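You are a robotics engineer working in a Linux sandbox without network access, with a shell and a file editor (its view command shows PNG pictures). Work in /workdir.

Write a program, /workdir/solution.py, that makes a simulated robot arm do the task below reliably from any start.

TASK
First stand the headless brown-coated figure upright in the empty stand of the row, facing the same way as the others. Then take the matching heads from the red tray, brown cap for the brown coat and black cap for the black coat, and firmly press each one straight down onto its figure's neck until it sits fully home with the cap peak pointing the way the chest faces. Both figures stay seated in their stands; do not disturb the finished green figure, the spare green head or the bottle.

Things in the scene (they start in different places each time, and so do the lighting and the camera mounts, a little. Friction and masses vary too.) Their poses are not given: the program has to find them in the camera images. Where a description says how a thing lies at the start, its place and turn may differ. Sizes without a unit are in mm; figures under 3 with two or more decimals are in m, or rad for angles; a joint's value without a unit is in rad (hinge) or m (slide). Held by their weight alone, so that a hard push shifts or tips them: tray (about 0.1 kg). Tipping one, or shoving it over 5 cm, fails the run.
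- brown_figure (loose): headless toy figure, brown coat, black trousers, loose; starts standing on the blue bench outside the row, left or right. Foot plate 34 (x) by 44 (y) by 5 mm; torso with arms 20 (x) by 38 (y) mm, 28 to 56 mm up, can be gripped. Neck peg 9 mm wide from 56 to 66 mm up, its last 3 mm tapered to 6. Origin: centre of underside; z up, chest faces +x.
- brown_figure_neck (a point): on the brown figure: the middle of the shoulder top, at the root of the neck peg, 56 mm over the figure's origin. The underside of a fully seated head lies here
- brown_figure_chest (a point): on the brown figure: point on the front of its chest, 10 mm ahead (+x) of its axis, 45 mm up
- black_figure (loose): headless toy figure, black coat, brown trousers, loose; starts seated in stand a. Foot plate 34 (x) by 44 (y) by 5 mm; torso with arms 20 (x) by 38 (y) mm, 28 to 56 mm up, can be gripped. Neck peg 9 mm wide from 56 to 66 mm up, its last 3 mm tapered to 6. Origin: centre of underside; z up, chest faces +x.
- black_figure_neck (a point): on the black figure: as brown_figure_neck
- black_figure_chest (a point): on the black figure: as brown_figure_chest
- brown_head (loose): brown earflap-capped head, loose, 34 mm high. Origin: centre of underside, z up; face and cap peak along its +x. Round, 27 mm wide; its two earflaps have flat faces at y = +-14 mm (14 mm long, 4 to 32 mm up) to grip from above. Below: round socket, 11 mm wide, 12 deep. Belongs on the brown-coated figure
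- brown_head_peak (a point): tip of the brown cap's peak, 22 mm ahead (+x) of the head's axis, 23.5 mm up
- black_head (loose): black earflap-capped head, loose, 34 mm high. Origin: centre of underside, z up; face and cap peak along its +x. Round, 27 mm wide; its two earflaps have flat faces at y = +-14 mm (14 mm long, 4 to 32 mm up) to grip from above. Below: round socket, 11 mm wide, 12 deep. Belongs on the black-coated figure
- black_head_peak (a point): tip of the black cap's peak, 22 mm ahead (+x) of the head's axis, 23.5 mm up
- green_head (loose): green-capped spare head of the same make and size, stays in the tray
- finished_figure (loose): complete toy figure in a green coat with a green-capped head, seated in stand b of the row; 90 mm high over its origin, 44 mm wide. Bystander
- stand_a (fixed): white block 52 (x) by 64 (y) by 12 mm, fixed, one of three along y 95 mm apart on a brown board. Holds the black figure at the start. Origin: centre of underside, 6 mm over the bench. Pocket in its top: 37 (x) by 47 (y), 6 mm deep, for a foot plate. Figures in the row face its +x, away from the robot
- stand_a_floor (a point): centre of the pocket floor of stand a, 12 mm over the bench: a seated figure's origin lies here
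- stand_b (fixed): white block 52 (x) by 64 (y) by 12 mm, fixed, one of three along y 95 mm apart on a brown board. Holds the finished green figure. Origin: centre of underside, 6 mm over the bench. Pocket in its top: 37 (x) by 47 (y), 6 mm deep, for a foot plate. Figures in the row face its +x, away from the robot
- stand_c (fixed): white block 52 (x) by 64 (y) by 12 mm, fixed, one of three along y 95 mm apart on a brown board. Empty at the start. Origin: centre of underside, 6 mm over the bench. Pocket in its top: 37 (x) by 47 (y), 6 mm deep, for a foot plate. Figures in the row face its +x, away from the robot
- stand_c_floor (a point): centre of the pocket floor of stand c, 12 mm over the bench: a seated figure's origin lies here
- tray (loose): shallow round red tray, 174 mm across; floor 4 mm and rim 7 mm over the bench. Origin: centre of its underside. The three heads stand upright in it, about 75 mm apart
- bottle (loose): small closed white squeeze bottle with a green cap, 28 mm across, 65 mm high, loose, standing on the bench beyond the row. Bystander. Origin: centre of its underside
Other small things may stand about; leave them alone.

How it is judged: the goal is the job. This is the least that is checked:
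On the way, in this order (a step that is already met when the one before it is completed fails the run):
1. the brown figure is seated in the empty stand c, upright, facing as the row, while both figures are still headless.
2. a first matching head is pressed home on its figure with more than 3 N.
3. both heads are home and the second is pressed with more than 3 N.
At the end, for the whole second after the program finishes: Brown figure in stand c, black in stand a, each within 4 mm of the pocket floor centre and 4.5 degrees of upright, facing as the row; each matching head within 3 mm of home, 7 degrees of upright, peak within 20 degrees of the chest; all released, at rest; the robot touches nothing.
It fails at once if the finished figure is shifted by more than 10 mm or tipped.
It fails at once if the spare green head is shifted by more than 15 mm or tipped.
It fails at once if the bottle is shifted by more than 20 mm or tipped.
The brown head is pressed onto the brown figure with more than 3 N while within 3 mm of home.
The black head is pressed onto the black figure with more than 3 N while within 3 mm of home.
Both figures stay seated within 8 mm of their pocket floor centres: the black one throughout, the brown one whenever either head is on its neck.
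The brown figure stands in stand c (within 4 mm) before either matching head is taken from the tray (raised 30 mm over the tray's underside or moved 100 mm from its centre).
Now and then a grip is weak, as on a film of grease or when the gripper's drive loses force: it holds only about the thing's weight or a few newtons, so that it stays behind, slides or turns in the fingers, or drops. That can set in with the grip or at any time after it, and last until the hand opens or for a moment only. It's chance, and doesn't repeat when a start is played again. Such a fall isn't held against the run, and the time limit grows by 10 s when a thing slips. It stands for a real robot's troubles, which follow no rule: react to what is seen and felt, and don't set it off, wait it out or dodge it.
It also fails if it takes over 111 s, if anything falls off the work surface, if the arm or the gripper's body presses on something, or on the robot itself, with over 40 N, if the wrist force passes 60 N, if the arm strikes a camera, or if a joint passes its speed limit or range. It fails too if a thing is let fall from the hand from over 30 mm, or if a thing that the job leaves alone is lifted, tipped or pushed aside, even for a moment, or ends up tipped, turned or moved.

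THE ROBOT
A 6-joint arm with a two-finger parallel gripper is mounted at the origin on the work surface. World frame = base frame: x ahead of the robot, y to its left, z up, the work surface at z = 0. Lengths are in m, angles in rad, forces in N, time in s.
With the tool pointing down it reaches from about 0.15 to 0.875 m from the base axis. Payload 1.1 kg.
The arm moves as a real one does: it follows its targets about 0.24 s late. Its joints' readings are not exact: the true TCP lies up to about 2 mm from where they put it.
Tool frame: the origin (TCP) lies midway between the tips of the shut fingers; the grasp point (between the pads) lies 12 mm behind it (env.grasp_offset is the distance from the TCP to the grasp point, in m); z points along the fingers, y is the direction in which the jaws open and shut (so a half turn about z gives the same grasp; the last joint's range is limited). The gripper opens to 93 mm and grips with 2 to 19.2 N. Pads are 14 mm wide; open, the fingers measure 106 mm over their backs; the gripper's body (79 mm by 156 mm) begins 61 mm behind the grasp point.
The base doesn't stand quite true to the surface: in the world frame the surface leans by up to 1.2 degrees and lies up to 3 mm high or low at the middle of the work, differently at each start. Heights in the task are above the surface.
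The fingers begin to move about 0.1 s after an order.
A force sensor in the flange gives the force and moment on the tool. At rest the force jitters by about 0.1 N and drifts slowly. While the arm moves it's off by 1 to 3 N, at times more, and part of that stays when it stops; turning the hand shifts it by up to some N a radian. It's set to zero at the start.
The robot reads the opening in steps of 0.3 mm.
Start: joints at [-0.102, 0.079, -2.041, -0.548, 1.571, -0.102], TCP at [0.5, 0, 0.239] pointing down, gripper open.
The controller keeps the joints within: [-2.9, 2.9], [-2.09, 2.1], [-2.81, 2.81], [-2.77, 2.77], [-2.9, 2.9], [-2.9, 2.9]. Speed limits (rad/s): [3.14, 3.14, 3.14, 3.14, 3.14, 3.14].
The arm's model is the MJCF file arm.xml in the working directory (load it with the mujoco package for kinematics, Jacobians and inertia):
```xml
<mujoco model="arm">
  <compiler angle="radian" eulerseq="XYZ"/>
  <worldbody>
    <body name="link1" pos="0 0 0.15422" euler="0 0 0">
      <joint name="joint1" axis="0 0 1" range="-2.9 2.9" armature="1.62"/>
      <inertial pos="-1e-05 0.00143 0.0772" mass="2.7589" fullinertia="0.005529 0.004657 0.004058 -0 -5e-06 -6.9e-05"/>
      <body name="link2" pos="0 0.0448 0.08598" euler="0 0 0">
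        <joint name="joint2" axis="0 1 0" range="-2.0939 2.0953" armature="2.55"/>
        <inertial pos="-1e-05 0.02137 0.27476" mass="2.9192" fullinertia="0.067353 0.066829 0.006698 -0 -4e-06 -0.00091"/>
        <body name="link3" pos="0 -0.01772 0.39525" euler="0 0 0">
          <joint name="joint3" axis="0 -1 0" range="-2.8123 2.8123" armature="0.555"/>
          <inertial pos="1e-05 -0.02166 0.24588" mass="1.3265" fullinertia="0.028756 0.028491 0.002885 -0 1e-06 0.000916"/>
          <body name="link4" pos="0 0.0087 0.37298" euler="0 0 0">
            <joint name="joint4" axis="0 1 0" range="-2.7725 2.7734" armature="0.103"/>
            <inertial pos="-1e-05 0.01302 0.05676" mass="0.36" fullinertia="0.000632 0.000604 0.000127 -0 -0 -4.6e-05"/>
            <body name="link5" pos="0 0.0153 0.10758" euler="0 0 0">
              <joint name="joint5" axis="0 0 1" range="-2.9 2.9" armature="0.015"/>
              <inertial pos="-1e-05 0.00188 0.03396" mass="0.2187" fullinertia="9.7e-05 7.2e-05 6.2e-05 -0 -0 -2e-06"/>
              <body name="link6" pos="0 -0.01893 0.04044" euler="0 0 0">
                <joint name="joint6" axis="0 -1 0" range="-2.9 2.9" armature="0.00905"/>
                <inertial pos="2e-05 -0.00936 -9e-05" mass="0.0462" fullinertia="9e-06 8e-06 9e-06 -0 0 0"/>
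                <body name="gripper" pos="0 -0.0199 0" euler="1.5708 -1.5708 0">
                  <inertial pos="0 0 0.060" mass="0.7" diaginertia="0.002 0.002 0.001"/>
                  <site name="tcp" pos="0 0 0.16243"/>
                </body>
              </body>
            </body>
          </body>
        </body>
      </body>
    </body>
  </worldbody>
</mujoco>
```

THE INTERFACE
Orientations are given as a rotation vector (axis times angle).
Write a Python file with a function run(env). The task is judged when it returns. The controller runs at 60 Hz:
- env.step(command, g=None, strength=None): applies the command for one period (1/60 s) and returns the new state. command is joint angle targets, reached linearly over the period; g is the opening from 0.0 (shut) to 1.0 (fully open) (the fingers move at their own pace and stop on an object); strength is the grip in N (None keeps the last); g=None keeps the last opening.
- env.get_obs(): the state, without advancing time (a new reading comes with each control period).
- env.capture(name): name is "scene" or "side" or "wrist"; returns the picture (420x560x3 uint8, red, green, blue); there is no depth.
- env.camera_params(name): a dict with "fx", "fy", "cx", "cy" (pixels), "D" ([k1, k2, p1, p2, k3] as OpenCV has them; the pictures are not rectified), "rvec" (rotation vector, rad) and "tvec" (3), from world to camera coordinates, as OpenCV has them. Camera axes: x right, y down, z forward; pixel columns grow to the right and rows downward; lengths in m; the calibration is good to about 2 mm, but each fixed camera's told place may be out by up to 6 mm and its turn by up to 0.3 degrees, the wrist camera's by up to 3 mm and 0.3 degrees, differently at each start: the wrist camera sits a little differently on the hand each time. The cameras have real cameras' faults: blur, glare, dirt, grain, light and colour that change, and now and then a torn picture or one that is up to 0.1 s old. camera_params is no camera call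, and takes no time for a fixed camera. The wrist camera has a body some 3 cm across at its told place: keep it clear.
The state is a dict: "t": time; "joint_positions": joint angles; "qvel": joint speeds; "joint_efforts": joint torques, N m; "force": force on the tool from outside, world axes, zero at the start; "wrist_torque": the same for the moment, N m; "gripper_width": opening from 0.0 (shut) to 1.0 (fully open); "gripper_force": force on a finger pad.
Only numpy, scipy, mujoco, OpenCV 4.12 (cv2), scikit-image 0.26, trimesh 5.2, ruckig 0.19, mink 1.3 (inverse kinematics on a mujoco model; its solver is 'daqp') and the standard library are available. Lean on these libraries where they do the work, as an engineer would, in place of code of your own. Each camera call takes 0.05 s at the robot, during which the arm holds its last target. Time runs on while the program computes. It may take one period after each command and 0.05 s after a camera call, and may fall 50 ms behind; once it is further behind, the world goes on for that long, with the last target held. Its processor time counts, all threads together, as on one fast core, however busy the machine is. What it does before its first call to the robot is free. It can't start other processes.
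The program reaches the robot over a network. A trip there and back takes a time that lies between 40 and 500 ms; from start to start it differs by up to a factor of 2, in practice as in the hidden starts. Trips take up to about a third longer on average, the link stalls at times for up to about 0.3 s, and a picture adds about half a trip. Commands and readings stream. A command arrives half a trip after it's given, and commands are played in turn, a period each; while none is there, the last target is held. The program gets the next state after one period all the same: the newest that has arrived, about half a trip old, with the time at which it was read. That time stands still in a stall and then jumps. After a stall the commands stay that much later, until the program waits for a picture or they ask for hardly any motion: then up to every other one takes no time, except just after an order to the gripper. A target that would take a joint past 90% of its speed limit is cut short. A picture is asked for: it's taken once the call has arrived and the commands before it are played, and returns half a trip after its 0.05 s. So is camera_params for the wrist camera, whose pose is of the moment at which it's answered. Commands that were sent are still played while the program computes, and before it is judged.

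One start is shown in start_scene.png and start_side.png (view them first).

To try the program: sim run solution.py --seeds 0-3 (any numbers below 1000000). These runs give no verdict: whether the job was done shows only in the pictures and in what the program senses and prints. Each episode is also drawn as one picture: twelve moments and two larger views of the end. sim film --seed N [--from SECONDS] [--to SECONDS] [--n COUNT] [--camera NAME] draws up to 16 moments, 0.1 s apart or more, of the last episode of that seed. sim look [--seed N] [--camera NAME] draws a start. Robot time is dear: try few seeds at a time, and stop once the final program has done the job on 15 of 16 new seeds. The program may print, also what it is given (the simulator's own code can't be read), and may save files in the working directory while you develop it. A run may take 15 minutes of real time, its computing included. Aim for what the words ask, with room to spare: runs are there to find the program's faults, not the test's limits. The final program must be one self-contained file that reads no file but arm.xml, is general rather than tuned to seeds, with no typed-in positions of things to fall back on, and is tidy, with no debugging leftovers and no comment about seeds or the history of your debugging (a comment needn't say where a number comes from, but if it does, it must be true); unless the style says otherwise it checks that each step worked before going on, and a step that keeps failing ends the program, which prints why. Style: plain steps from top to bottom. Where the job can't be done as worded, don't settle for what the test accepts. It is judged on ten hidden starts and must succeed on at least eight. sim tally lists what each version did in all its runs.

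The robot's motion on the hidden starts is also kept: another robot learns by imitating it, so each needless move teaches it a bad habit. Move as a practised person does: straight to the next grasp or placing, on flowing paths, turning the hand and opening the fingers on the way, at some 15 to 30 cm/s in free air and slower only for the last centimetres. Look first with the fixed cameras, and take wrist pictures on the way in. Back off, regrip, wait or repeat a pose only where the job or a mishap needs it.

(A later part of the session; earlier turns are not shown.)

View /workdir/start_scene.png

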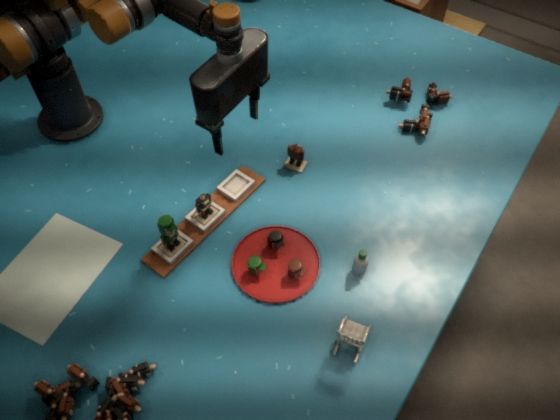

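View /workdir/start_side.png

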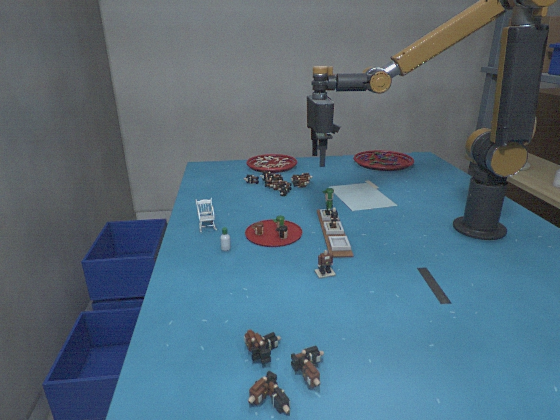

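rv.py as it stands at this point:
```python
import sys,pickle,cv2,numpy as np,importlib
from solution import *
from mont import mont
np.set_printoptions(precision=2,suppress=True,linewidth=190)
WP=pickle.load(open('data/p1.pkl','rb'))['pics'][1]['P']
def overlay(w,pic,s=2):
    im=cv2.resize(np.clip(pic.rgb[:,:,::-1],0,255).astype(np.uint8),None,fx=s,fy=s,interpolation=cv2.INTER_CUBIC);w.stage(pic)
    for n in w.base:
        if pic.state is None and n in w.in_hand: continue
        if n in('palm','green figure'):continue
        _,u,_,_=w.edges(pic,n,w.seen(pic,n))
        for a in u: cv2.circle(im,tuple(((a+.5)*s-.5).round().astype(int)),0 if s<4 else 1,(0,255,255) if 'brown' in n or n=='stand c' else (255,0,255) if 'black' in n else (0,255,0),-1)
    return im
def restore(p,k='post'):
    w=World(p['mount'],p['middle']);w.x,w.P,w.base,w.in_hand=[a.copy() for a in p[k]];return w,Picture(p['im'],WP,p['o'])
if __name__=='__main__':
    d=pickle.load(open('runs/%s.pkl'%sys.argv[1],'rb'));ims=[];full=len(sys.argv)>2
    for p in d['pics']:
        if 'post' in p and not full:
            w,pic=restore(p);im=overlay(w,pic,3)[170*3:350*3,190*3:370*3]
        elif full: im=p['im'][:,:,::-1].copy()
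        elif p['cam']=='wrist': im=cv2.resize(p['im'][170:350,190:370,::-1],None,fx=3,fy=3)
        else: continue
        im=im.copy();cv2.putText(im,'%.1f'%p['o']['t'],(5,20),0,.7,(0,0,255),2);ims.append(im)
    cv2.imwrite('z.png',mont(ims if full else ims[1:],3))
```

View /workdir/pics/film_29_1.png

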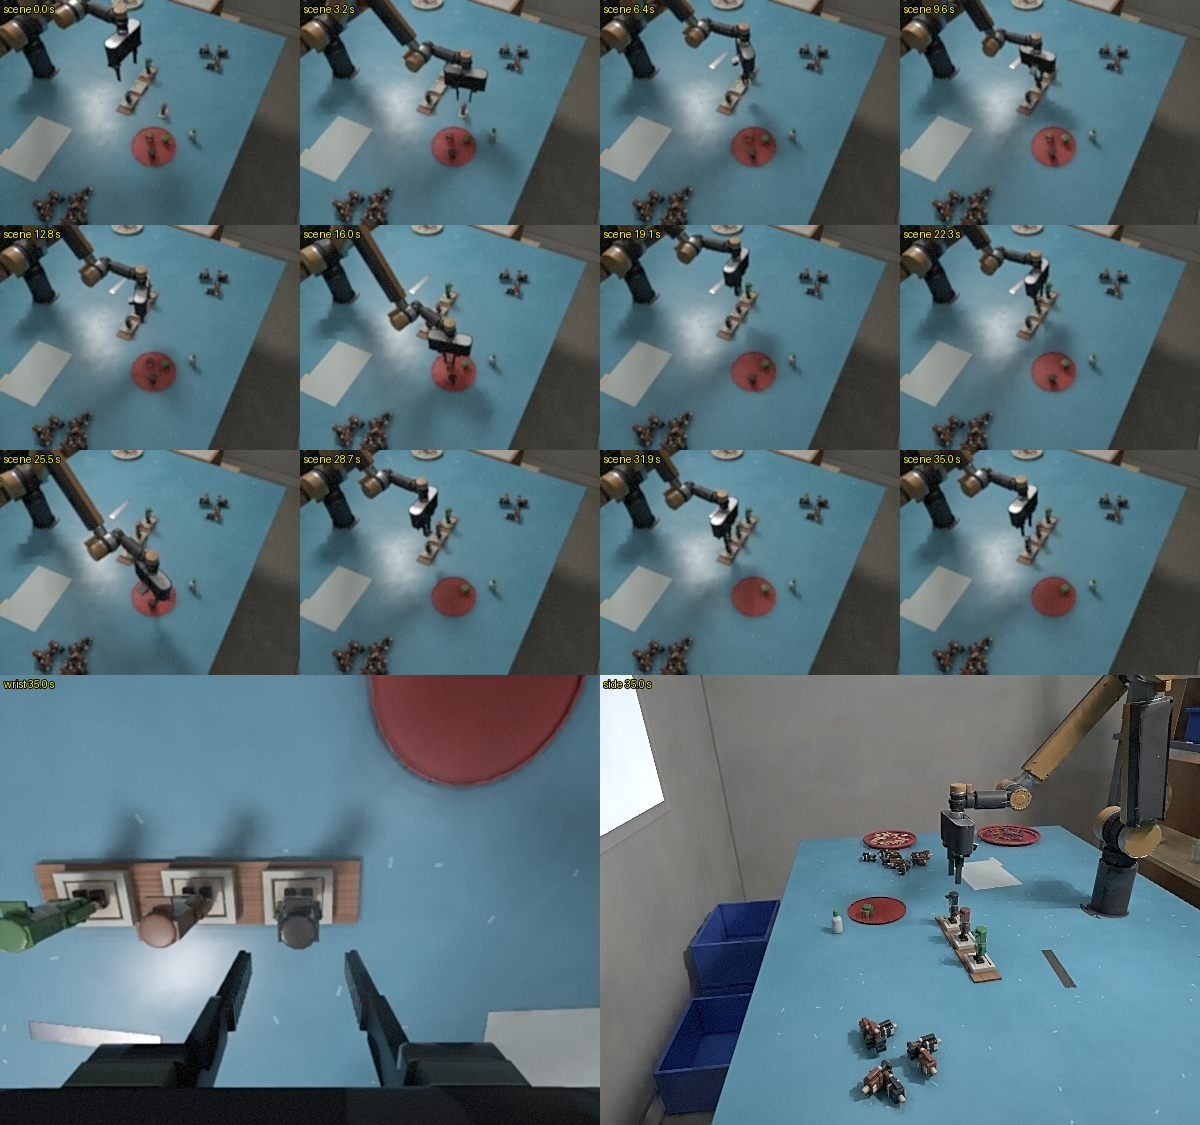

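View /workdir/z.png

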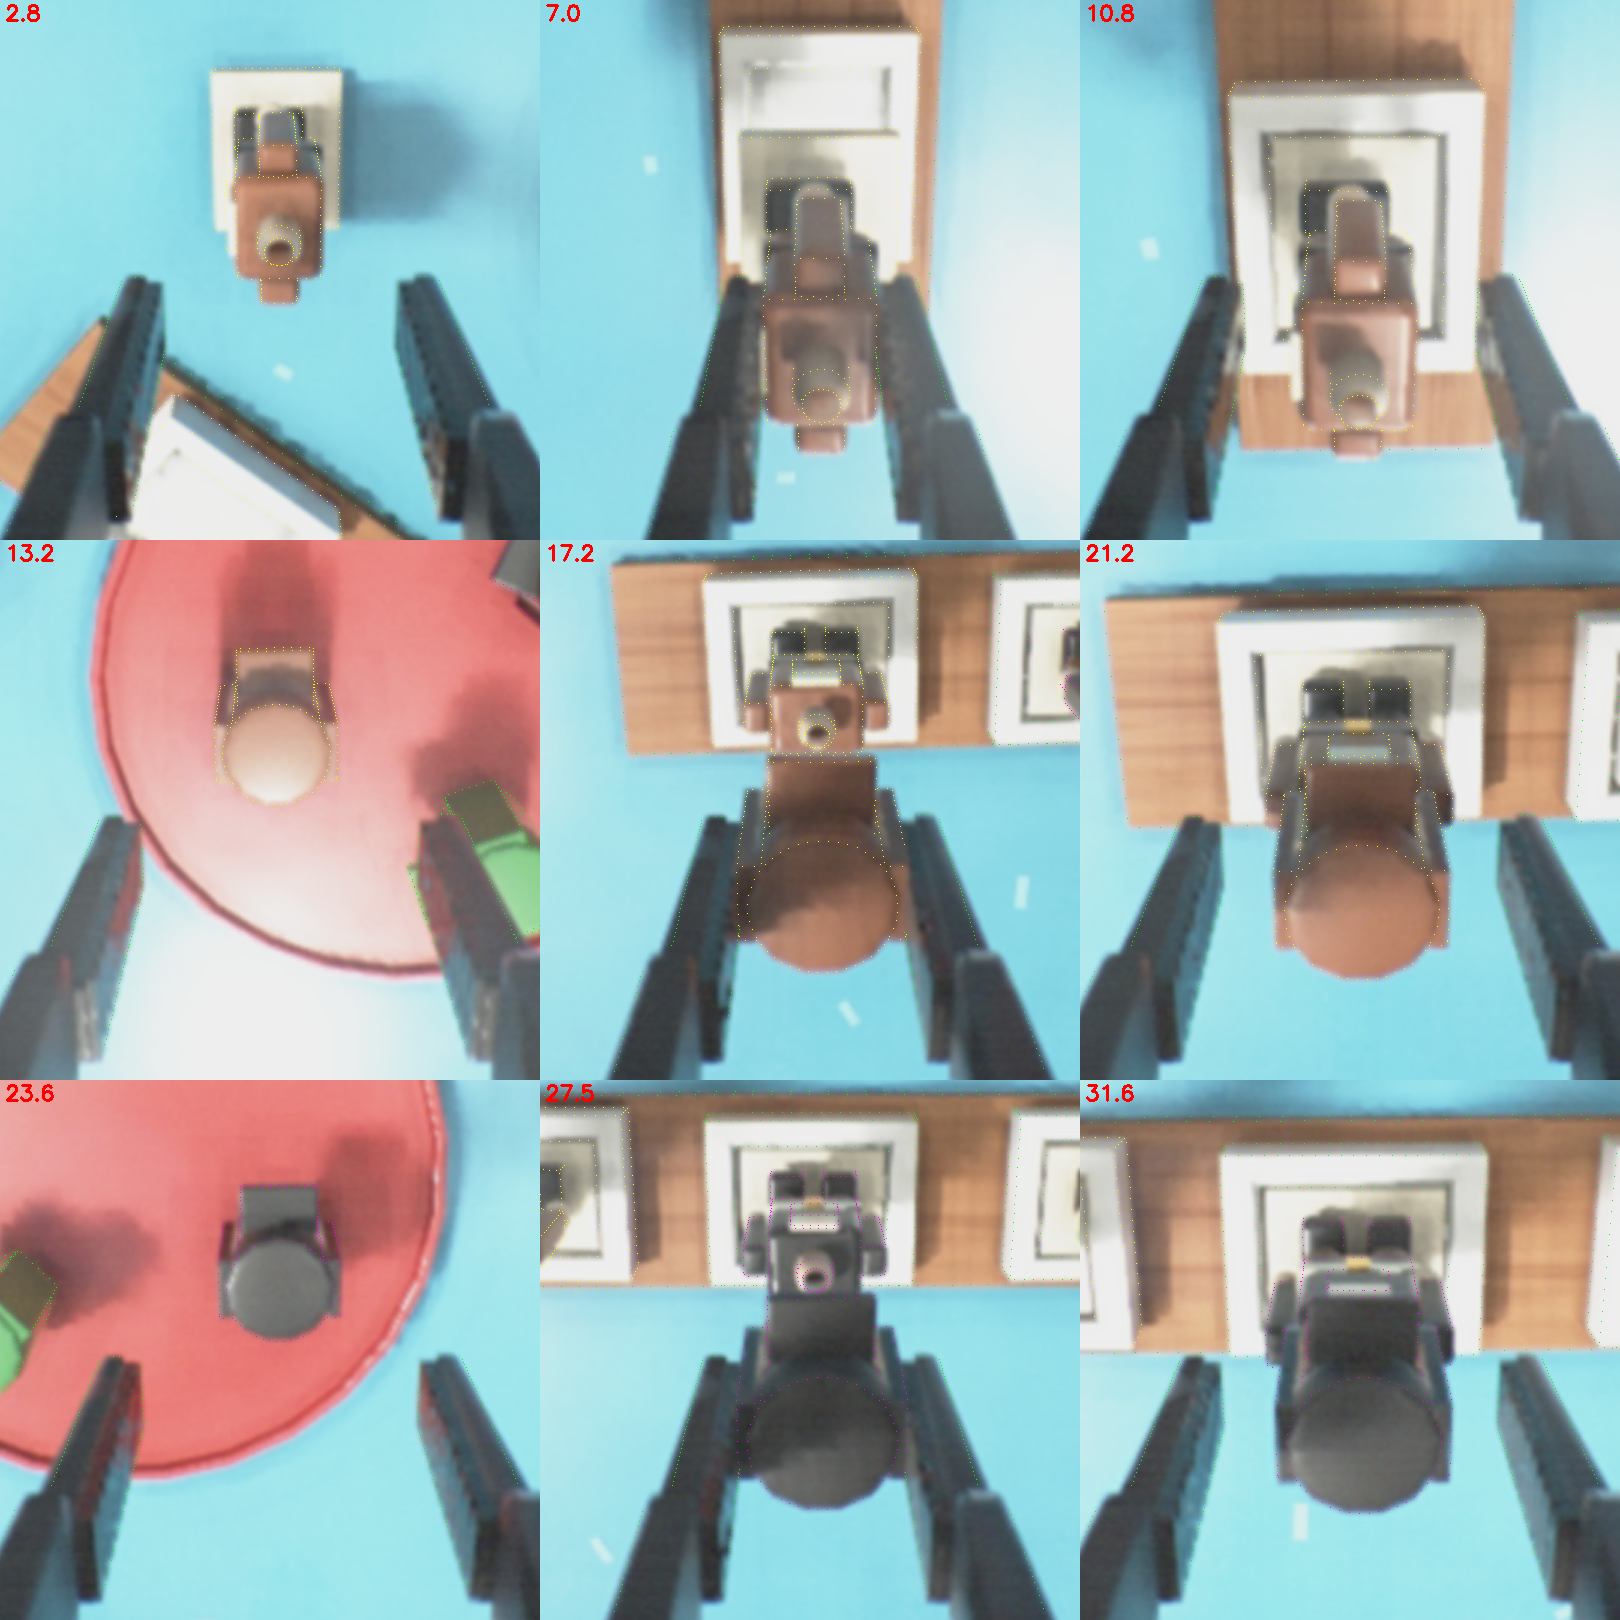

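```bash
cd /workdir; sim run dev.py --seeds 2-9 > o.txt; grep -v ' see ' o.txt | cut -c1-140; grep -o 'sc 0.[0-9]*' o.txt | sort | head -5
```

```text
seed 2: ran (37.38 s, 1.23 s of it while the program computed)
  peaks (forces smoothed over 0.04 s; joint_speed as a share of its limit): {'wrist_N': 12.08, 'joint_speed': 0.87}
  printed:
      4.7   grip w 19.9 F 15.0 q6 1.03
     11.3   press corr [-0.55  0.58] met -1.38 firm True end -1.43 Fmax [1.49 0.62 6.66] T 3.4
    the brown figure is home
     16.3   grip w 27.8 F 15.0 q6 -0.18
     22.2   press corr [ 0.05 -0.29] met -1.60 firm True end -1.63 Fmax [ 2.69  1.12 11.6 ] T 3.1
    the brown head is home
     27.4   grip w 27.8 F 15.0 q6 0.25
     34.0   press corr [-0.83 -0.13] met -0.64 firm True end -0.67 Fmax [2.58 0.75 9.72] T 2.9
    the black head is home
     35.9 end runs/219820790.pkl
seed 3: ran (19.37 s, 1.02 s of it while the program computed)
  peaks (forces smoothed over 0.04 s; joint_speed as a share of its limit): {'wrist_N': 23.17, 'joint_speed': 0.52}
  printed:
      4.6   grip w 19.9 F 15.0 q6 0.98
      8.5   press corr [-0.81  1.43] met 3.71 firm True end 3.64 Fmax [ 6.12  1.16 17.85] T 1.8
    the brown figure caught 3.7 mm short of home; sighting it again
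     11.7   press corr [ 0.48 -0.2 ] met 3.21 firm True end 3.17 Fmax [ 6.57  0.69 16.45] T 1.7
    the brown figure caught 3.2 mm short of home; sighting it again
     14.7   press corr [-0.01 -0.02] met 3.27 firm True end 3.21 Fmax [ 7.58  1.01 17.44] T 1.7
    the brown figure caught 3.3 mm short of home; sighting it again
     17.9   press corr [-0.04  0.04] met 3.07 firm True end 2.99 Fmax [ 5.9   1.06 15.24] T 1.8
    the brown figure caught 3.1 mm short of home; sighting it again
    gave up: the brown figure would not go onto the stand c
     17.9 end runs/219822859.pkl
seed 4: ran (31.99 s, 0.72 s of it while the program computed)
  peaks (forces smoothed over 0.04 s; joint_speed as a share of its limit): {'wrist_N': 9.84, 'joint_speed': 0.72}
  printed:
      4.2   grip w 19.9 F 15.0 q6 1.19
      9.1   press corr [-0.4  -0.47] met -0.33 firm True end -0.39 Fmax [0.81 0.82 5.21] T 2.7
    the brown figure is home
     13.9   grip w 27.8 F 15.0 q6 -0.38
     18.9   press corr [-0.56  0.09] met -0.66 firm True end -0.68 Fmax [2.   0.74 8.77] T 2.7
    the brown head is home
     23.5   grip w 27.8 F 15.0 q6 -0.40
     28.8   press corr [-0.37  0.47] met -1.07 firm True end -1.09 Fmax [2.54 0.95 9.44] T 2.9
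    the black head is home
     30.5 end runs/219821756.pkl
seed 5: ran (33.79 s, 0.76 s of it while the program computed)
  peaks (forces smoothed over 0.04 s; joint_speed as a share of its limit): {'wrist_N': 9.73, 'joint_speed': 0.51}
  printed:
      4.5   grip w 19.9 F 15.0 q6 -1.43
     10.7   press corr [-0.19  0.15] met -5.03 firm False end -5.03 Fmax [0.76 0.72 2.04] T 4.2
    the brown figure is home
     15.8   grip w 27.8 F 15.0 q6 -0.59
     21.1   press corr [-0.54 -0.18] met 0.44 firm True end 0.39 Fmax [2.42 0.92 8.7 ] T 2.4
    the brown head is home
     25.9   grip w 27.8 F 15.0 q6 -0.96
     30.7   press corr [-0.24  0.1 ] met -0.22 firm True end -0.24 Fmax [2.18 0.84 9.14] T 2.5
    the black head is home
     32.3 end runs/219822621.pkl
seed 6: ran (33.71 s, 1.33 s of it while the program computed)
  peaks (forces smoothed over 0.04 s; joint_speed as a share of its limit): {'wrist_N': 8.53, 'joint_speed': 0.65}
  printed:
      4.5   grip w 19.9 F 15.0 q6 0.88
     10.8   press corr [-0.18 -0.31] met -1.38 firm True end -1.42 Fmax [2.02 1.86 6.81] T 3.4
    the brown figure is home
     15.9   grip w 27.8 F 15.0 q6 -0.01
     21.0   press corr [-0.76 -0.1 ] met -0.35 firm True end -0.41 Fmax [1.85 1.25 8.7 ] T 2.9
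    the brown head is home
     25.4   grip w 27.8 F 15.0 q6 -0.35
    gave up: the black head would not go onto the black figure
     32.3 end runs/219906119.pkl
seed 7: ran (33.57 s, 1.19 s of it while the program computed)
  peaks (forces smoothed over 0.04 s; joint_speed as a share of its limit): {'wrist_N': 9.18, 'joint_speed': 0.74}
  printed:
      4.9   grip w 19.9 F 15.0 q6 -1.33
     10.8   press corr [-1.27  1.34] met -0.79 firm True end -0.85 Fmax [1.19 1.01 5.41] T 3.0
    the brown figure is home
     15.6   grip w 27.8 F 15.0 q6 -0.25
     20.6   press corr [-0.21 -0.15] met -0.81 firm True end -0.83 Fmax [2.01 0.79 9.5 ] T 2.8
    the brown head is home
     26.1   grip w 27.8 F 15.0 q6 2.53
    gave up: the black head would not go onto the black figure
     32.2 end runs/219944317.pkl
seed 8: ran (34.23 s, 1.01 s of it while the program computed)
  peaks (forces smoothed over 0.04 s; joint_speed as a share of its limit): {'wrist_N': 10.39, 'joint_speed': 0.7}
  printed:
      4.8   grip w 19.9 F 15.0 q6 -0.75
     10.1   press corr [-0.99  0.3 ] met -0.24 firm True end -0.30 Fmax [1.28 0.66 5.67] T 2.8
    the brown figure is home
     14.8   grip w 27.8 F 15.0 q6 -1.82
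     20.3   press corr [-1.2   0.58] met -0.92 firm True end -0.97 Fmax [2.6  0.8  9.14] T 3.0
    the brown head is home
     25.2   grip w 27.8 F 15.0 q6 -0.39
     30.9   press corr [-0.04 -0.39] met -0.42 firm True end -0.47 Fmax [1.64 0.74 9.21] T 2.9
    the black head is home
     32.7 end runs/219959018.pkl
seed 9: ran (33.76 s, 1.09 s of it while the program computed)
  peaks (forces smoothed over 0.04 s; joint_speed as a share of its limit): {'wrist_N': 11.13, 'joint_speed': 0.71}
  printed:
      4.8   grip w 19.9 F 15.0 q6 1.06
      9.4   press corr [-0.06  0.13] met 0.89 firm True end 0.86 Fmax [0.73 0.58 3.88] T 2.2
    the brown figure is home
     14.0   grip w 27.8 F 15.0 q6 2.56
     19.7   press corr [0.21 0.19] met 0.07 firm True end 0.03 Fmax [2.28 0.7  9.87] T 2.7
    the brown head is home
     24.9   grip w 27.8 F 15.0 q6 -1.67
     30.4   press corr [-0.39 -0.14] met -0.59 firm True end -0.62 Fmax [ 3.15  1.48 10.3 ] T 2.9
    the black head is home
     32.3 end runs/219962588.pkl
seed 2 drawn, picture: /workdir/pics/film_37_2.png
seed 3 drawn, picture: /workdir/pics/film_37_3.png
seed 4 drawn, picture: /workdir/pics/film_37_4.png
seed 5 drawn, picture: /workdir/pics/film_37_5.png
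seed 6 drawn, picture: /workdir/pics/film_37_6.png
seed 7 drawn, picture: /workdir/pics/film_37_7.png
seed 8 drawn, picture: /workdir/pics/film_37_8.png
seed 9 drawn, picture: /workdir/pics/film_37_9.png
8 run
sc 0.36
sc 0.36
sc 0.37
sc 0.40
sc 0.41
```

```bash
cd /workdir; sed -n '/seed 3: ran/,/seed 4: ran/p;/seed 6: ran/,/seed 8: ran/p' o.txt | cut -c1-140; python rv.py 219822859; cp z.png z1.png; python rv.py 219906119; cp z.png z2.png;python rv.py 219944317; cp z.png z3.png
python -c "
import cv2,numpy as np
a,b,c=[cv2.imread('z%d.png'%i) for i in (1,2,3)];cv2.imwrite('z.png',np.vstack([a[:540],b[1080:1620],c[1080:1620]]))"
```

View /workdir/z.png

```text
seed 3: ran (19.37 s, 1.02 s of it while the program computed)
  peaks (forces smoothed over 0.04 s; joint_speed as a share of its limit): {'wrist_N': 23.17, 'joint_speed': 0.52}
  printed:
      3.2   see brown figure d [0.71 0.02 0.01] 0.2deg sc 0.58 n 4 bench -3.7
      4.6   grip w 19.9 F 15.0 q6 0.98
      6.8   see brown figure d [ 0.85 -0.16  0.22] 0.6deg sc 0.42 n 7 bench -4.2
      8.5   press corr [-0.81  1.43] met 3.71 firm True end 3.64 Fmax [ 6.12  1.16 17.85] T 1.8
    the brown figure caught 3.7 mm short of home; sighting it again
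      9.9   see brown figure d [-0.08 -0.07  0.01] 0.2deg sc 0.42 n 7 bench -4.2
     11.7   press corr [ 0.48 -0.2 ] met 3.21 firm True end 3.17 Fmax [ 6.57  0.69 16.45] T 1.7
    the brown figure caught 3.2 mm short of home; sighting it again
     13.0   see brown figure d [-0.03 -0.03  0.02] 0.1deg sc 0.42 n 7 bench -4.2
     14.7   press corr [-0.01 -0.02] met 3.27 firm True end 3.21 Fmax [ 7.58  1.01 17.44] T 1.7
    the brown figure caught 3.3 mm short of home; sighting it again
     16.2   see brown figure d [-0.02 -0.02  0.  ] 0.1deg sc 0.41 n 7 bench -4.2
     17.9   press corr [-0.04  0.04] met 3.07 firm True end 2.99 Fmax [ 5.9   1.06 15.24] T 1.8
    the brown figure caught 3.1 mm short of home; sighting it again
    gave up: the brown figure would not go onto the stand c
     17.9 end runs/219822859.pkl
seed 4: ran (31.99 s, 0.72 s of it while the program computed)
seed 6: ran (33.71 s, 1.33 s of it while the program computed)
  peaks (forces smoothed over 0.04 s; joint_speed as a share of its limit): {'wrist_N': 8.53, 'joint_speed': 0.65}
  printed:
      3.1   see brown figure d [ 1.1   0.18 -0.  ] 0.3deg sc 0.52 n 4 bench 2.3
      4.5   grip w 19.9 F 15.0 q6 0.88
      7.4   see brown figure d [ 0.31 -0.2  -0.07] 0.9deg sc 0.41 n 7 bench 2.3
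     10.8   press corr [-0.18 -0.31] met -1.38 firm True end -1.42 Fmax [2.02 1.86 6.81] T 3.4
     11.9   see brown figure d [-0.03 -0.7   0.  ] 1.7deg sc 0.37 n 5 bench 2.4
    the brown figure is home
     14.2   see brown head d [ 0.37 -0.04 -0.01] 0.3deg sc 0.41 n 6 bench 2.5
     15.9   grip w 27.8 F 15.0 q6 -0.01
     18.1   see brown head d [ 0.01  0.02 -0.04] 0.2deg sc 0.41 n 8 bench 3.2
     21.0   press corr [-0.76 -0.1 ] met -0.35 firm True end -0.41 Fmax [1.85 1.25 8.7 ] T 2.9
     21.8   see brown head d [ 0.96 -0.5  -0.  ] 0.2deg sc 0.45 n 6 bench 3.2
    the brown head is home
     23.9   see black head d [0.03 0.03 0.02] 0.0deg sc 0.43 n 6 bench 3.2
     25.4   grip w 27.8 F 15.0 q6 -0.35
     27.8   see black head d [ 0.98 -0.04 -1.92] 0.8deg sc 0.42 n 7 bench 3.2
     29.3   see black head d [ 1.34 -0.02 -2.94] 0.8deg sc 0.42 n 8 bench 3.1
     30.7   see black head d [ 2.84  0.11 -2.81] 2.7deg sc 0.44 n 8 bench 3.1
     32.3   see black head d [-0.82 -0.02 -2.24] 3.7deg sc 0.36 n 7 bench 3.2
    gave up: the black head would not go onto the black figure
     32.3 end runs/219906119.pkl
seed 7: ran (33.57 s, 1.19 s of it while the program computed)
  peaks (forces smoothed over 0.04 s; joint_speed as a share of its limit): {'wrist_N': 9.18, 'joint_speed': 0.74}
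  printed:
      3.5   see brown figure d [0.18 1.41 0.02] 1.1deg sc 0.62 n 3 bench 0.8
      4.9   grip w 19.9 F 15.0 q6 -1.33
      7.8   see brown figure d [-0.41 -0.04 -0.29] 1.3deg sc 0.54 n 8 bench 0.8
     10.8   press corr [-1.27  1.34] met -0.79 firm True end -0.85 Fmax [1.19 1.01 5.41] T 3.0
     11.8   see brown figure d [0.2  0.2  0.01] 1.9deg sc 0.47 n 7 bench 1.0
    the brown figure is home
     14.1   see brown head d [0.28 0.04 0.  ] 0.2deg sc 0.52 n 4 bench 1.1
     15.6   grip w 27.8 F 15.0 q6 -0.25
     17.9   see brown head d [-0.19  0.09 -0.28] 0.2deg sc 0.54 n 9 bench 1.1
     20.6   press corr [-0.21 -0.15] met -0.81 firm True end -0.83 Fmax [2.01 0.79 9.5 ] T 2.8
     21.4   see brown head d [ 1.26 -0.29  0.  ] 0.4deg sc 0.48 n 9 bench 0.9
    the brown head is home
     24.6   see black head d [-0.09  0.01  0.01] 0.1deg sc 0.62 n 8 bench 0.9
     26.1   grip w 27.8 F 15.0 q6 2.53
     29.2   see black head d [ 1.22  0.02 -5.15] 3.4deg sc 0.43 n 9 bench 1.2
     30.6   see black head d [ 0.67  0.02 -0.45] 0.5deg sc 0.51 n 9 bench 1.3
     31.4   see black head d [ 0.15  0.01 -0.09] 0.1deg sc 0.51 n 9 bench 1.3
     32.2   see black head d [ 0.07  0.01 -0.04] 0.1deg sc 0.49 n 9 bench 1.4
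    gave up: the black head would not go onto the black figure
     32.2 end runs/219944317.pkl
seed 8: ran (34.23 s, 1.01 s of it while the program computed)
```

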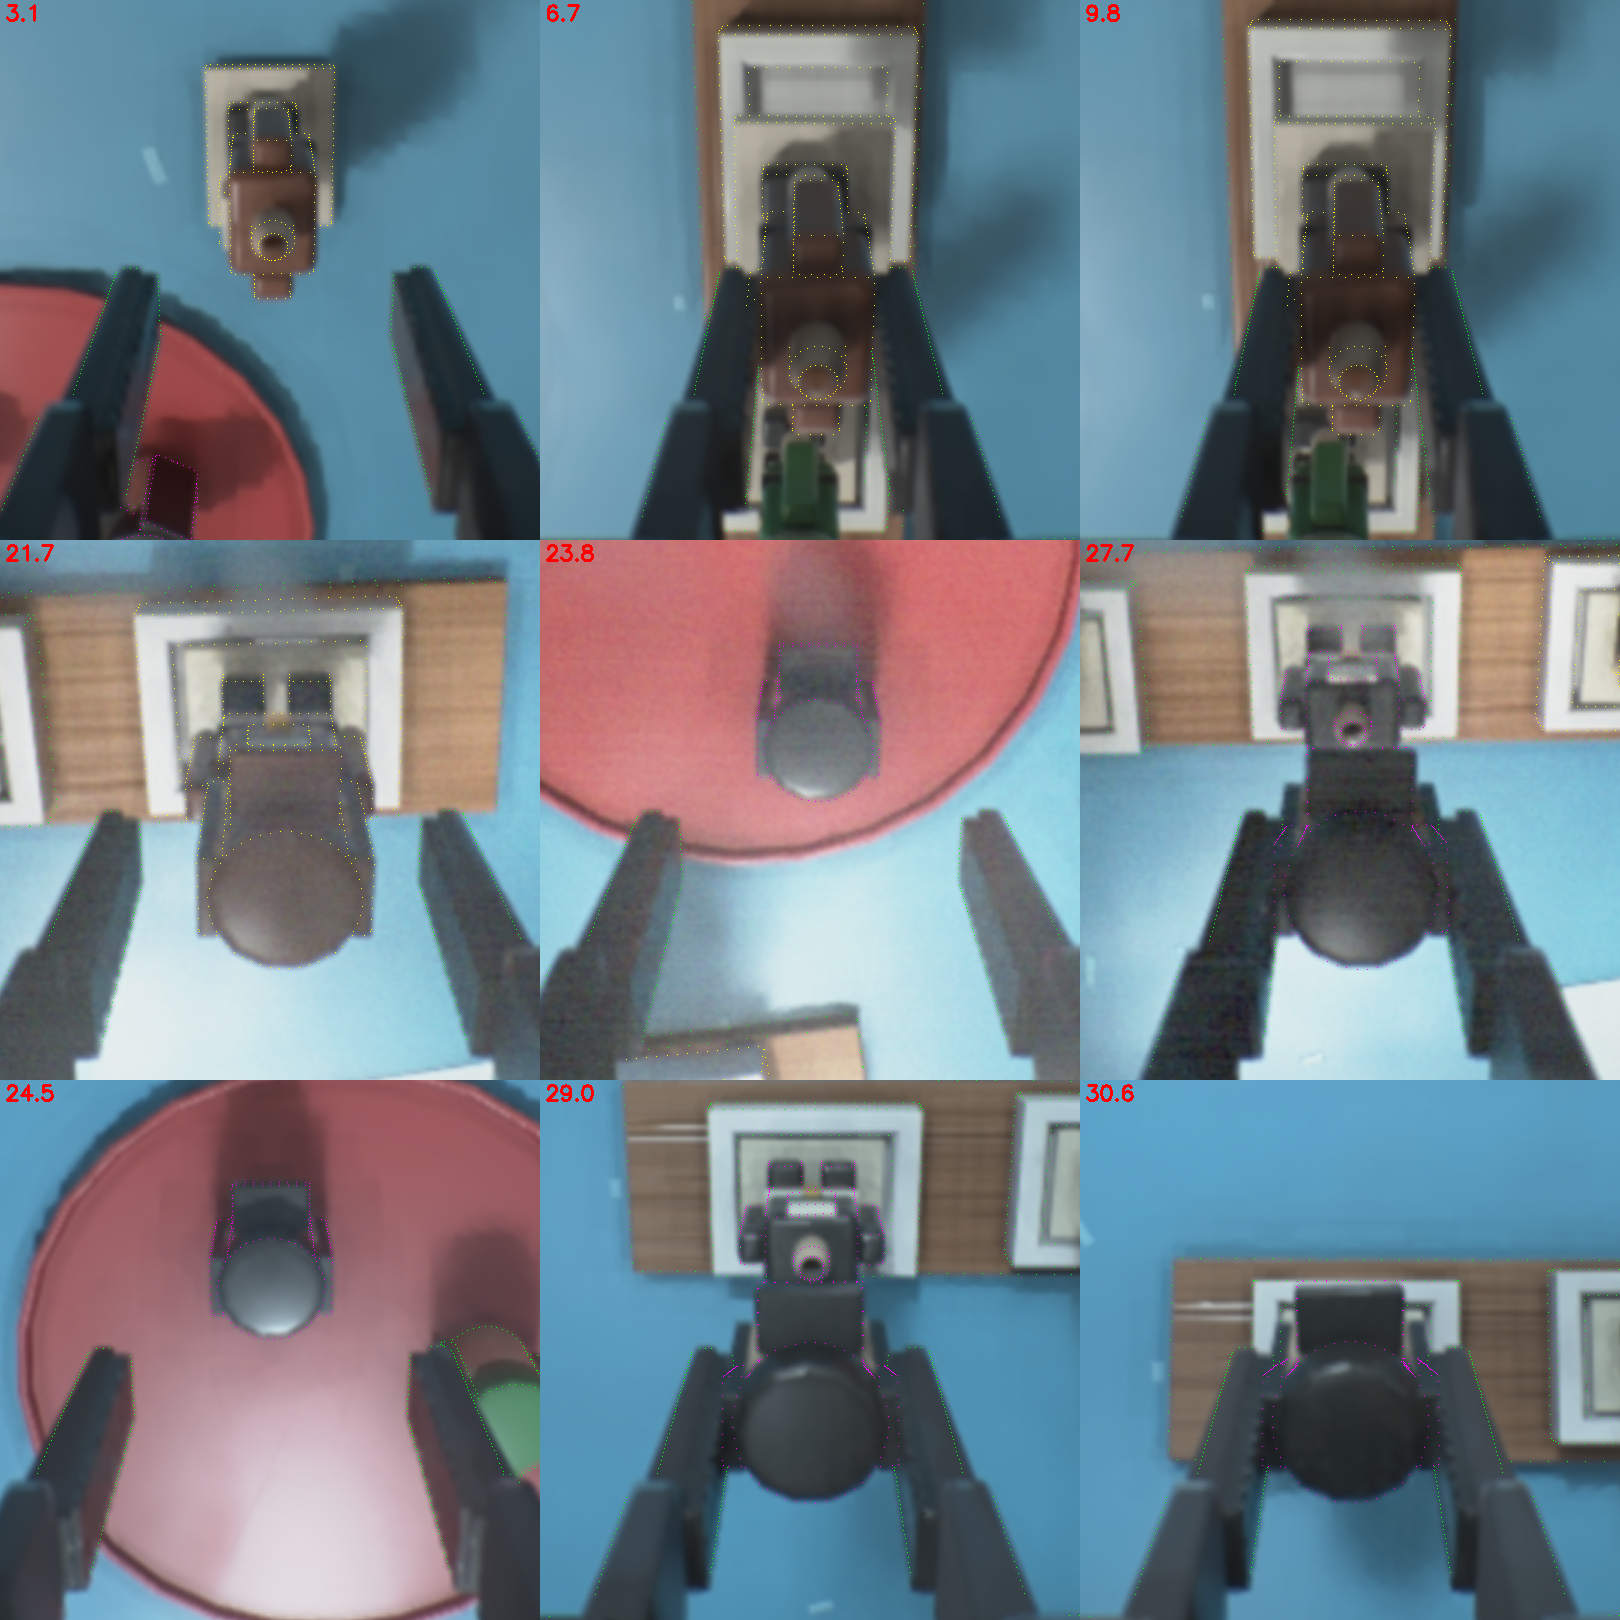

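```bash
cd /workdir; sim film --seed 3 --from 8.3 --to 8.7 --n 2 --camera wrist; cat > q.py <<'E'
from rv import *
import glob
for f in sorted(glob.glob('runs/*.pkl')):
    d=pickle.load(open(f,'rb'));print(f)
    for p in [p for p in d['pics'] if 'post' in p][:3]+[p for p in d['pics'] if 'post' in p][-1:]:
        x=p['post'][0];print('  ',x[:3],x[3:6]*1e3,x[6:12]*1e3,x[12:15]*[1,1e3,1e3])
d=pickle.load(open('runs/219822859.pkl','rb'));w,pic=restore(d['pics'][1]);cv2.imwrite('z.png',overlay(w,pic,3))
E
python q.py
```

View /workdir/z.png

```text
picture: /workdir/pics/part_0_3.png
runs/219648530.pkl
   [-1.09 -0.91  0.05] [0.97 1.53 2.28] [ 0.07  0.35 -0.48  0.14 -0.06  0.04] [ 2.27 10.34  8.14]
   [-0.85 -0.64  0.03] [3.54 0.09 2.99] [-0.3   0.84 -0.62 -0.46  0.75  0.54] [ 2.   11.17  9.94]
   [-0.76 -0.98  0.14] [-0.01 -0.59  3.46] [ 0.42  0.89  0.16 -1.01  0.68  1.11] [ 2.37  9.61 11.  ]
   [-1.05 -0.93  0.09] [0.79 0.97 2.66] [-0.75  0.04 -0.8   1.19  1.71  2.  ] [ 1.91 10.96 12.4 ]
runs/219648827.pkl
   [ 1.8  -0.26 -0.32] [1.21 0.83 0.53] [ 0.04 -0.03 -0.18  0.05  0.02 -0.05] [ 0.23 -1.99 12.72]
   [ 2.12 -0.05 -0.38] [ 3.34 -1.09  1.24] [-0.14  0.53 -0.1  -0.8   0.81 -0.34] [ 0.55 -2.01 16.28]
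   [ 2.02 -0.14 -0.36] [ 2.43 -0.27  1.12] [-0.55  0.82 -0.22 -0.8   1.07 -0.13] [ 0.63 -1.67 18.61]
   [ 1.98 -0.18 -0.36] [2.03 0.03 1.11] [-0.82  1.57  0.1  -1.31  1.27 -1.07] [ 0.74 -1.89 18.95]
runs/219820790.pkl
   [-0.35 -1.11 -1.46] [ 1.35 -1.81 -3.27] [ 0.27 -0.28  0.43 -0.25  0.05 -0.09] [-0.83  8.45  1.45]
   [-0.05 -1.08 -1.5 ] [ 1.74 -3.79 -2.73] [ 0.05 -0.51  0.31 -0.11  0.48 -0.51] [-1.61  9.18  1.66]
   [-0.09 -1.2  -1.49] [ 0.74 -3.11 -2.27] [-0.21 -0.78 -0.01 -0.34  1.81  0.71] [-1.84  8.85  3.53]
   [-0.22 -1.17 -1.31] [ 0.38 -2.23 -2.67] [-0.67  1.58 -0.5  -1.96  2.81 -0.95] [-1.5  13.94  2.63]
runs/219821756.pkl
   [-0.04  2.45 -3.07] [2.06 0.65 1.5 ] [-0.21  0.52 -0.64  0.16 -0.14  0.06] [ 3.5  1.2 12.7]
   [ 0.36  2.61 -3.13] [ 3.75 -1.7   2.6 ] [-0.59  0.94 -0.86 -0.47  1.06  0.1 ] [ 3.57 -8.28 14.34]
   [ 0.31  2.52 -3.08] [ 2.75 -1.16  2.68] [-0.22  0.82 -1.36 -0.3   2.55  0.  ] [ 2.87 -6.02 19.26]
   [ 0.24  2.44 -3.07] [ 1.93 -0.73  2.63] [-1.4   1.26 -1.98 -0.68  2.1   1.6 ] [ 3.1  -3.54 19.7 ]
runs/219822621.pkl
   [-0.68  3.35 -1.83] [ 0.5  -0.87 -2.62] [-0.    0.12 -0.34  0.2  -0.14 -0.01] [0.29 6.85 3.69]
   [-0.49  3.4  -1.85] [ 0.97 -1.99 -1.98] [-0.11  0.73 -0.03 -0.27  0.36  0.46] [0.56 9.97 2.15]
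   [-0.39  3.31 -1.82] [ 0.18 -2.43 -1.42] [-0.15  0.49  0.84 -0.67 -0.02  1.08] [0.64 9.43 2.64]
   [-0.44  3.43 -1.78] [ 0.94 -2.11 -1.83] [-0.72 -0.54  0.66 -0.46 -0.08  0.18] [ 0.3  13.58  4.57]
runs/219822859.pkl
   [-0.22  0.68  0.39] [0.72 0.88 0.54] [-0.37 -0.46  0.6  -0.19 -0.19  0.12] [-2.82 -2.18 -9.73]
   [-0.39  0.91  0.37] [ 2.91  1.87 -0.02] [-0.34 -0.47  0.38 -0.15 -0.11 -0.31] [ -3.65   1.45 -14.55]
   [-0.16  0.84  0.35] [2.24 0.32 0.41] [-0.82 -0.78  1.14 -0.75 -0.07 -0.55] [ -4.15   4.49 -16.33]
   [-0.11  0.86  0.35] [ 2.42 -0.02  0.44] [-0.82  0.44  0.72 -0.22 -0.56 -0.6 ] [ -4.24   6.11 -16.83]
runs/219906119.pkl
   [-0.95  0.31  1.54] [1.34 0.03 1.18] [-0.34  0.16 -0.16 -0.07 -0.21 -0.03] [ 1.88 -6.58 12.86]
   [-0.7   0.51  1.51] [ 3.32 -1.37  2.07] [-0.58  0.51 -0.66 -0.4   0.5   0.34] [ 2.27 -3.63 12.6 ]
   [-0.6   0.52  1.54] [ 3.25 -1.88  2.24] [-0.17  0.15 -2.   -0.52  1.22 -0.24] [ 2.26  1.01 16.77]
   [-0.93  0.24  1.38] [1.2  0.41 1.75] [-1.74  1.18 -2.08 -2.15  4.76  0.21] [ 3.19  6.86 21.35]
runs/219944317.pkl
   [ 0.81  0.81 -0.26] [1.73 0.28 0.6 ] [ 0.11  0.11 -0.23  0.08  0.06  0.05] [0.75 5.25 5.82]
   [ 1.42  1.21 -0.33] [ 5.66 -3.23  2.57] [-0.01  0.58 -0.71  0.02  0.35  1.26] [ 0.78 11.2  -2.89]
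   [ 1.58  1.06 -0.26] [ 4.13 -3.99  3.37] [-0.55 -0.3   0.72 -0.54  1.49  2.36] [ 0.83 14.7  -2.65]
   [ 1.59  0.96 -0.31] [ 3.56 -4.25  3.05] [-0.8  -1.2   1.25  2.05  1.81  0.69] [ 1.36 16.92 -1.66]
runs/219959018.pkl
   [ 1.19  0.14 -0.11] [ 1.49 -2.15 -3.42] [ 0.   -0.19  0.18 -0.16  0.14  0.07] [-0.21 -3.58 10.9 ]
   [ 1.68  0.33 -0.14] [ 3.33 -5.01 -1.9 ] [-0.43  0.29 -0.41 -0.47  0.67  1.09] [ 0.21 -6.41 11.63]
   [ 1.53  0.28 -0.13] [ 2.86 -3.83 -1.8 ] [-0.11 -0.03 -0.48 -0.79  1.5   1.92] [-0.42 -4.95 11.98]
   [ 1.56  0.54 -0.19] [ 5.44 -4.3  -2.43] [ 0.03  1.2  -1.55  1.2   1.   -0.21] [-1.04 -1.57 11.94]
runs/219962588.pkl
   [-1.07  0.56  0.33] [ 0.52 -1.61 -0.49] [-0.2  -0.09  0.05 -0.09 -0.06  0.05] [ 0.14 -3.76  9.25]
   [-0.95  0.48  0.3 ] [-0.02 -2.47 -0.4 ] [-0.37 -0.29  0.1  -0.29  0.57 -0.56] [ 0.07 -7.15 13.65]
   [-0.86  0.55  0.3 ] [ 0.63 -2.85  0.06] [-0.12 -0.9   0.64 -1.05  0.12 -0.06] [  0.23 -10.21  11.98]
   [-0.68  0.34  0.21] [-0.87 -3.88  0.55] [-1.14  0.71  0.33 -1.47 -0.27  1.93] [ 0.24 -8.78 15.59]
```

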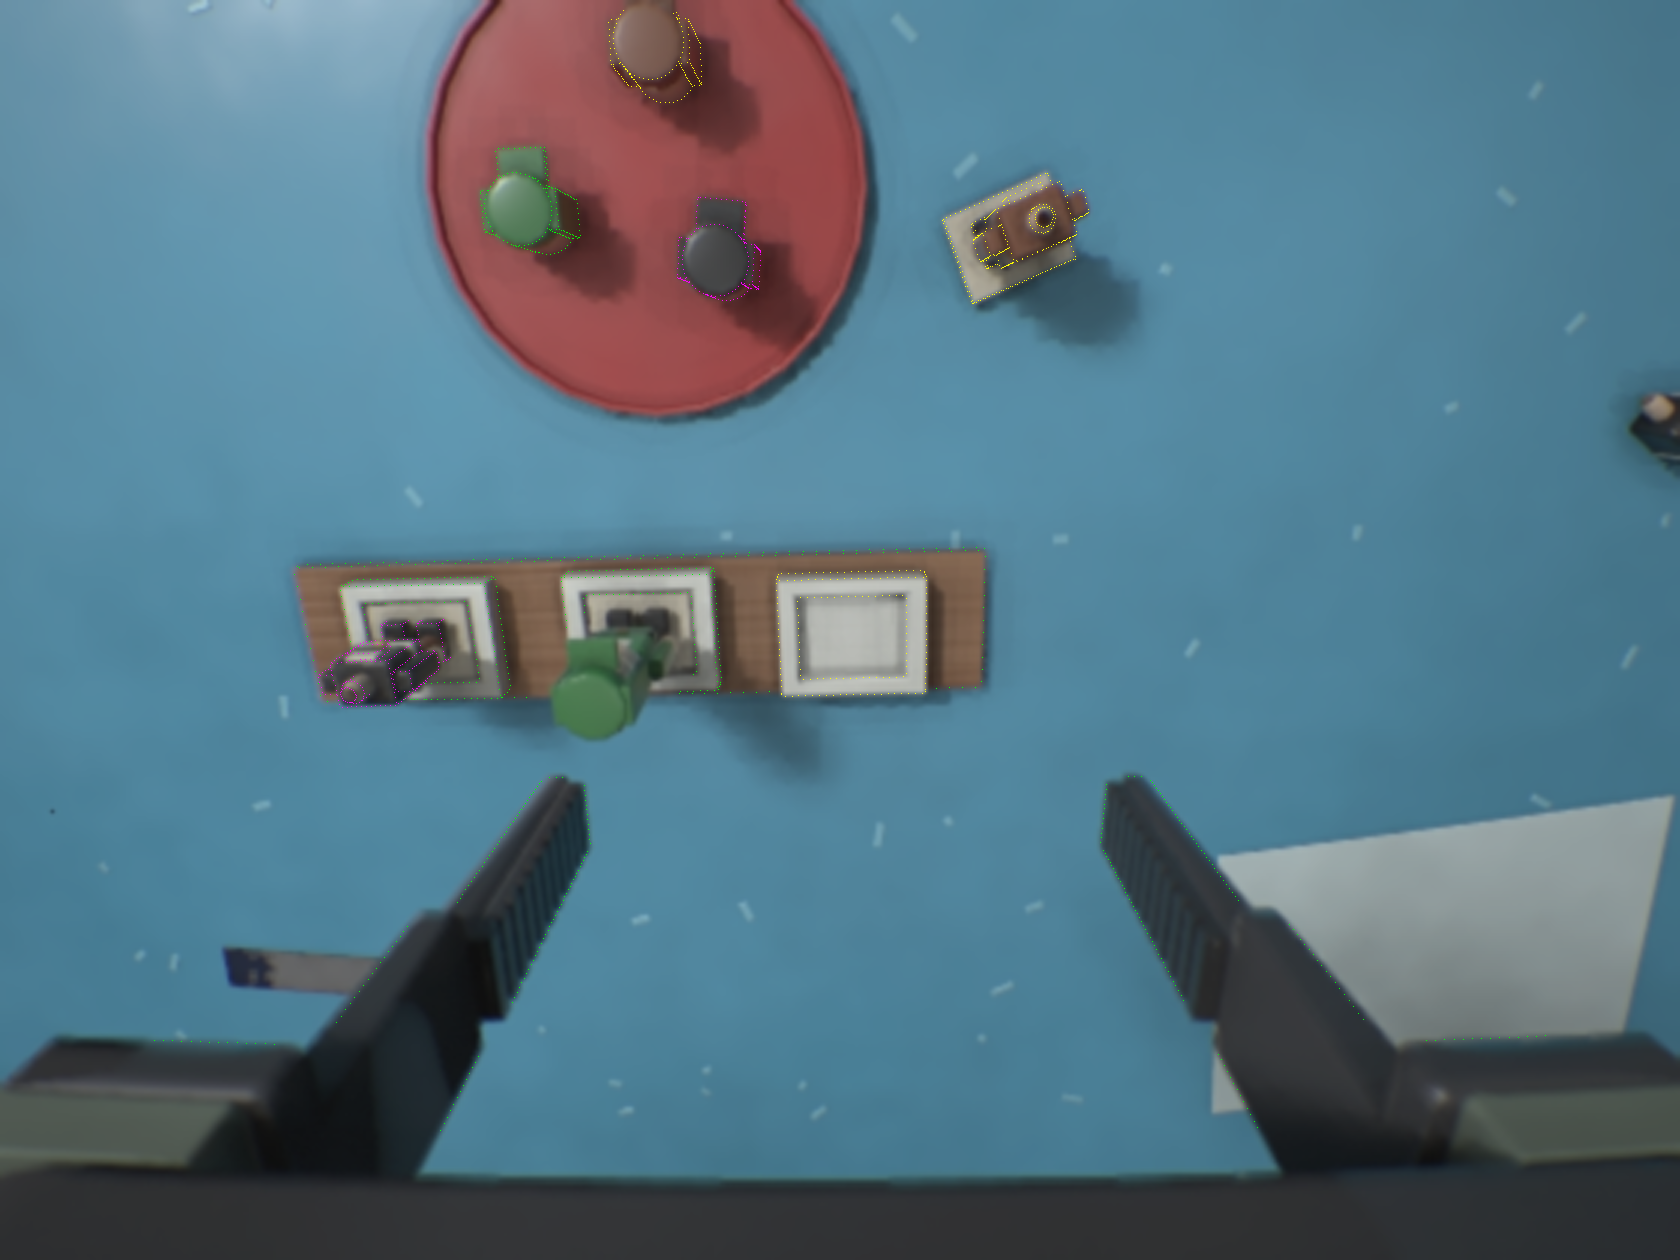

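View /workdir/pics/part_0_3.png

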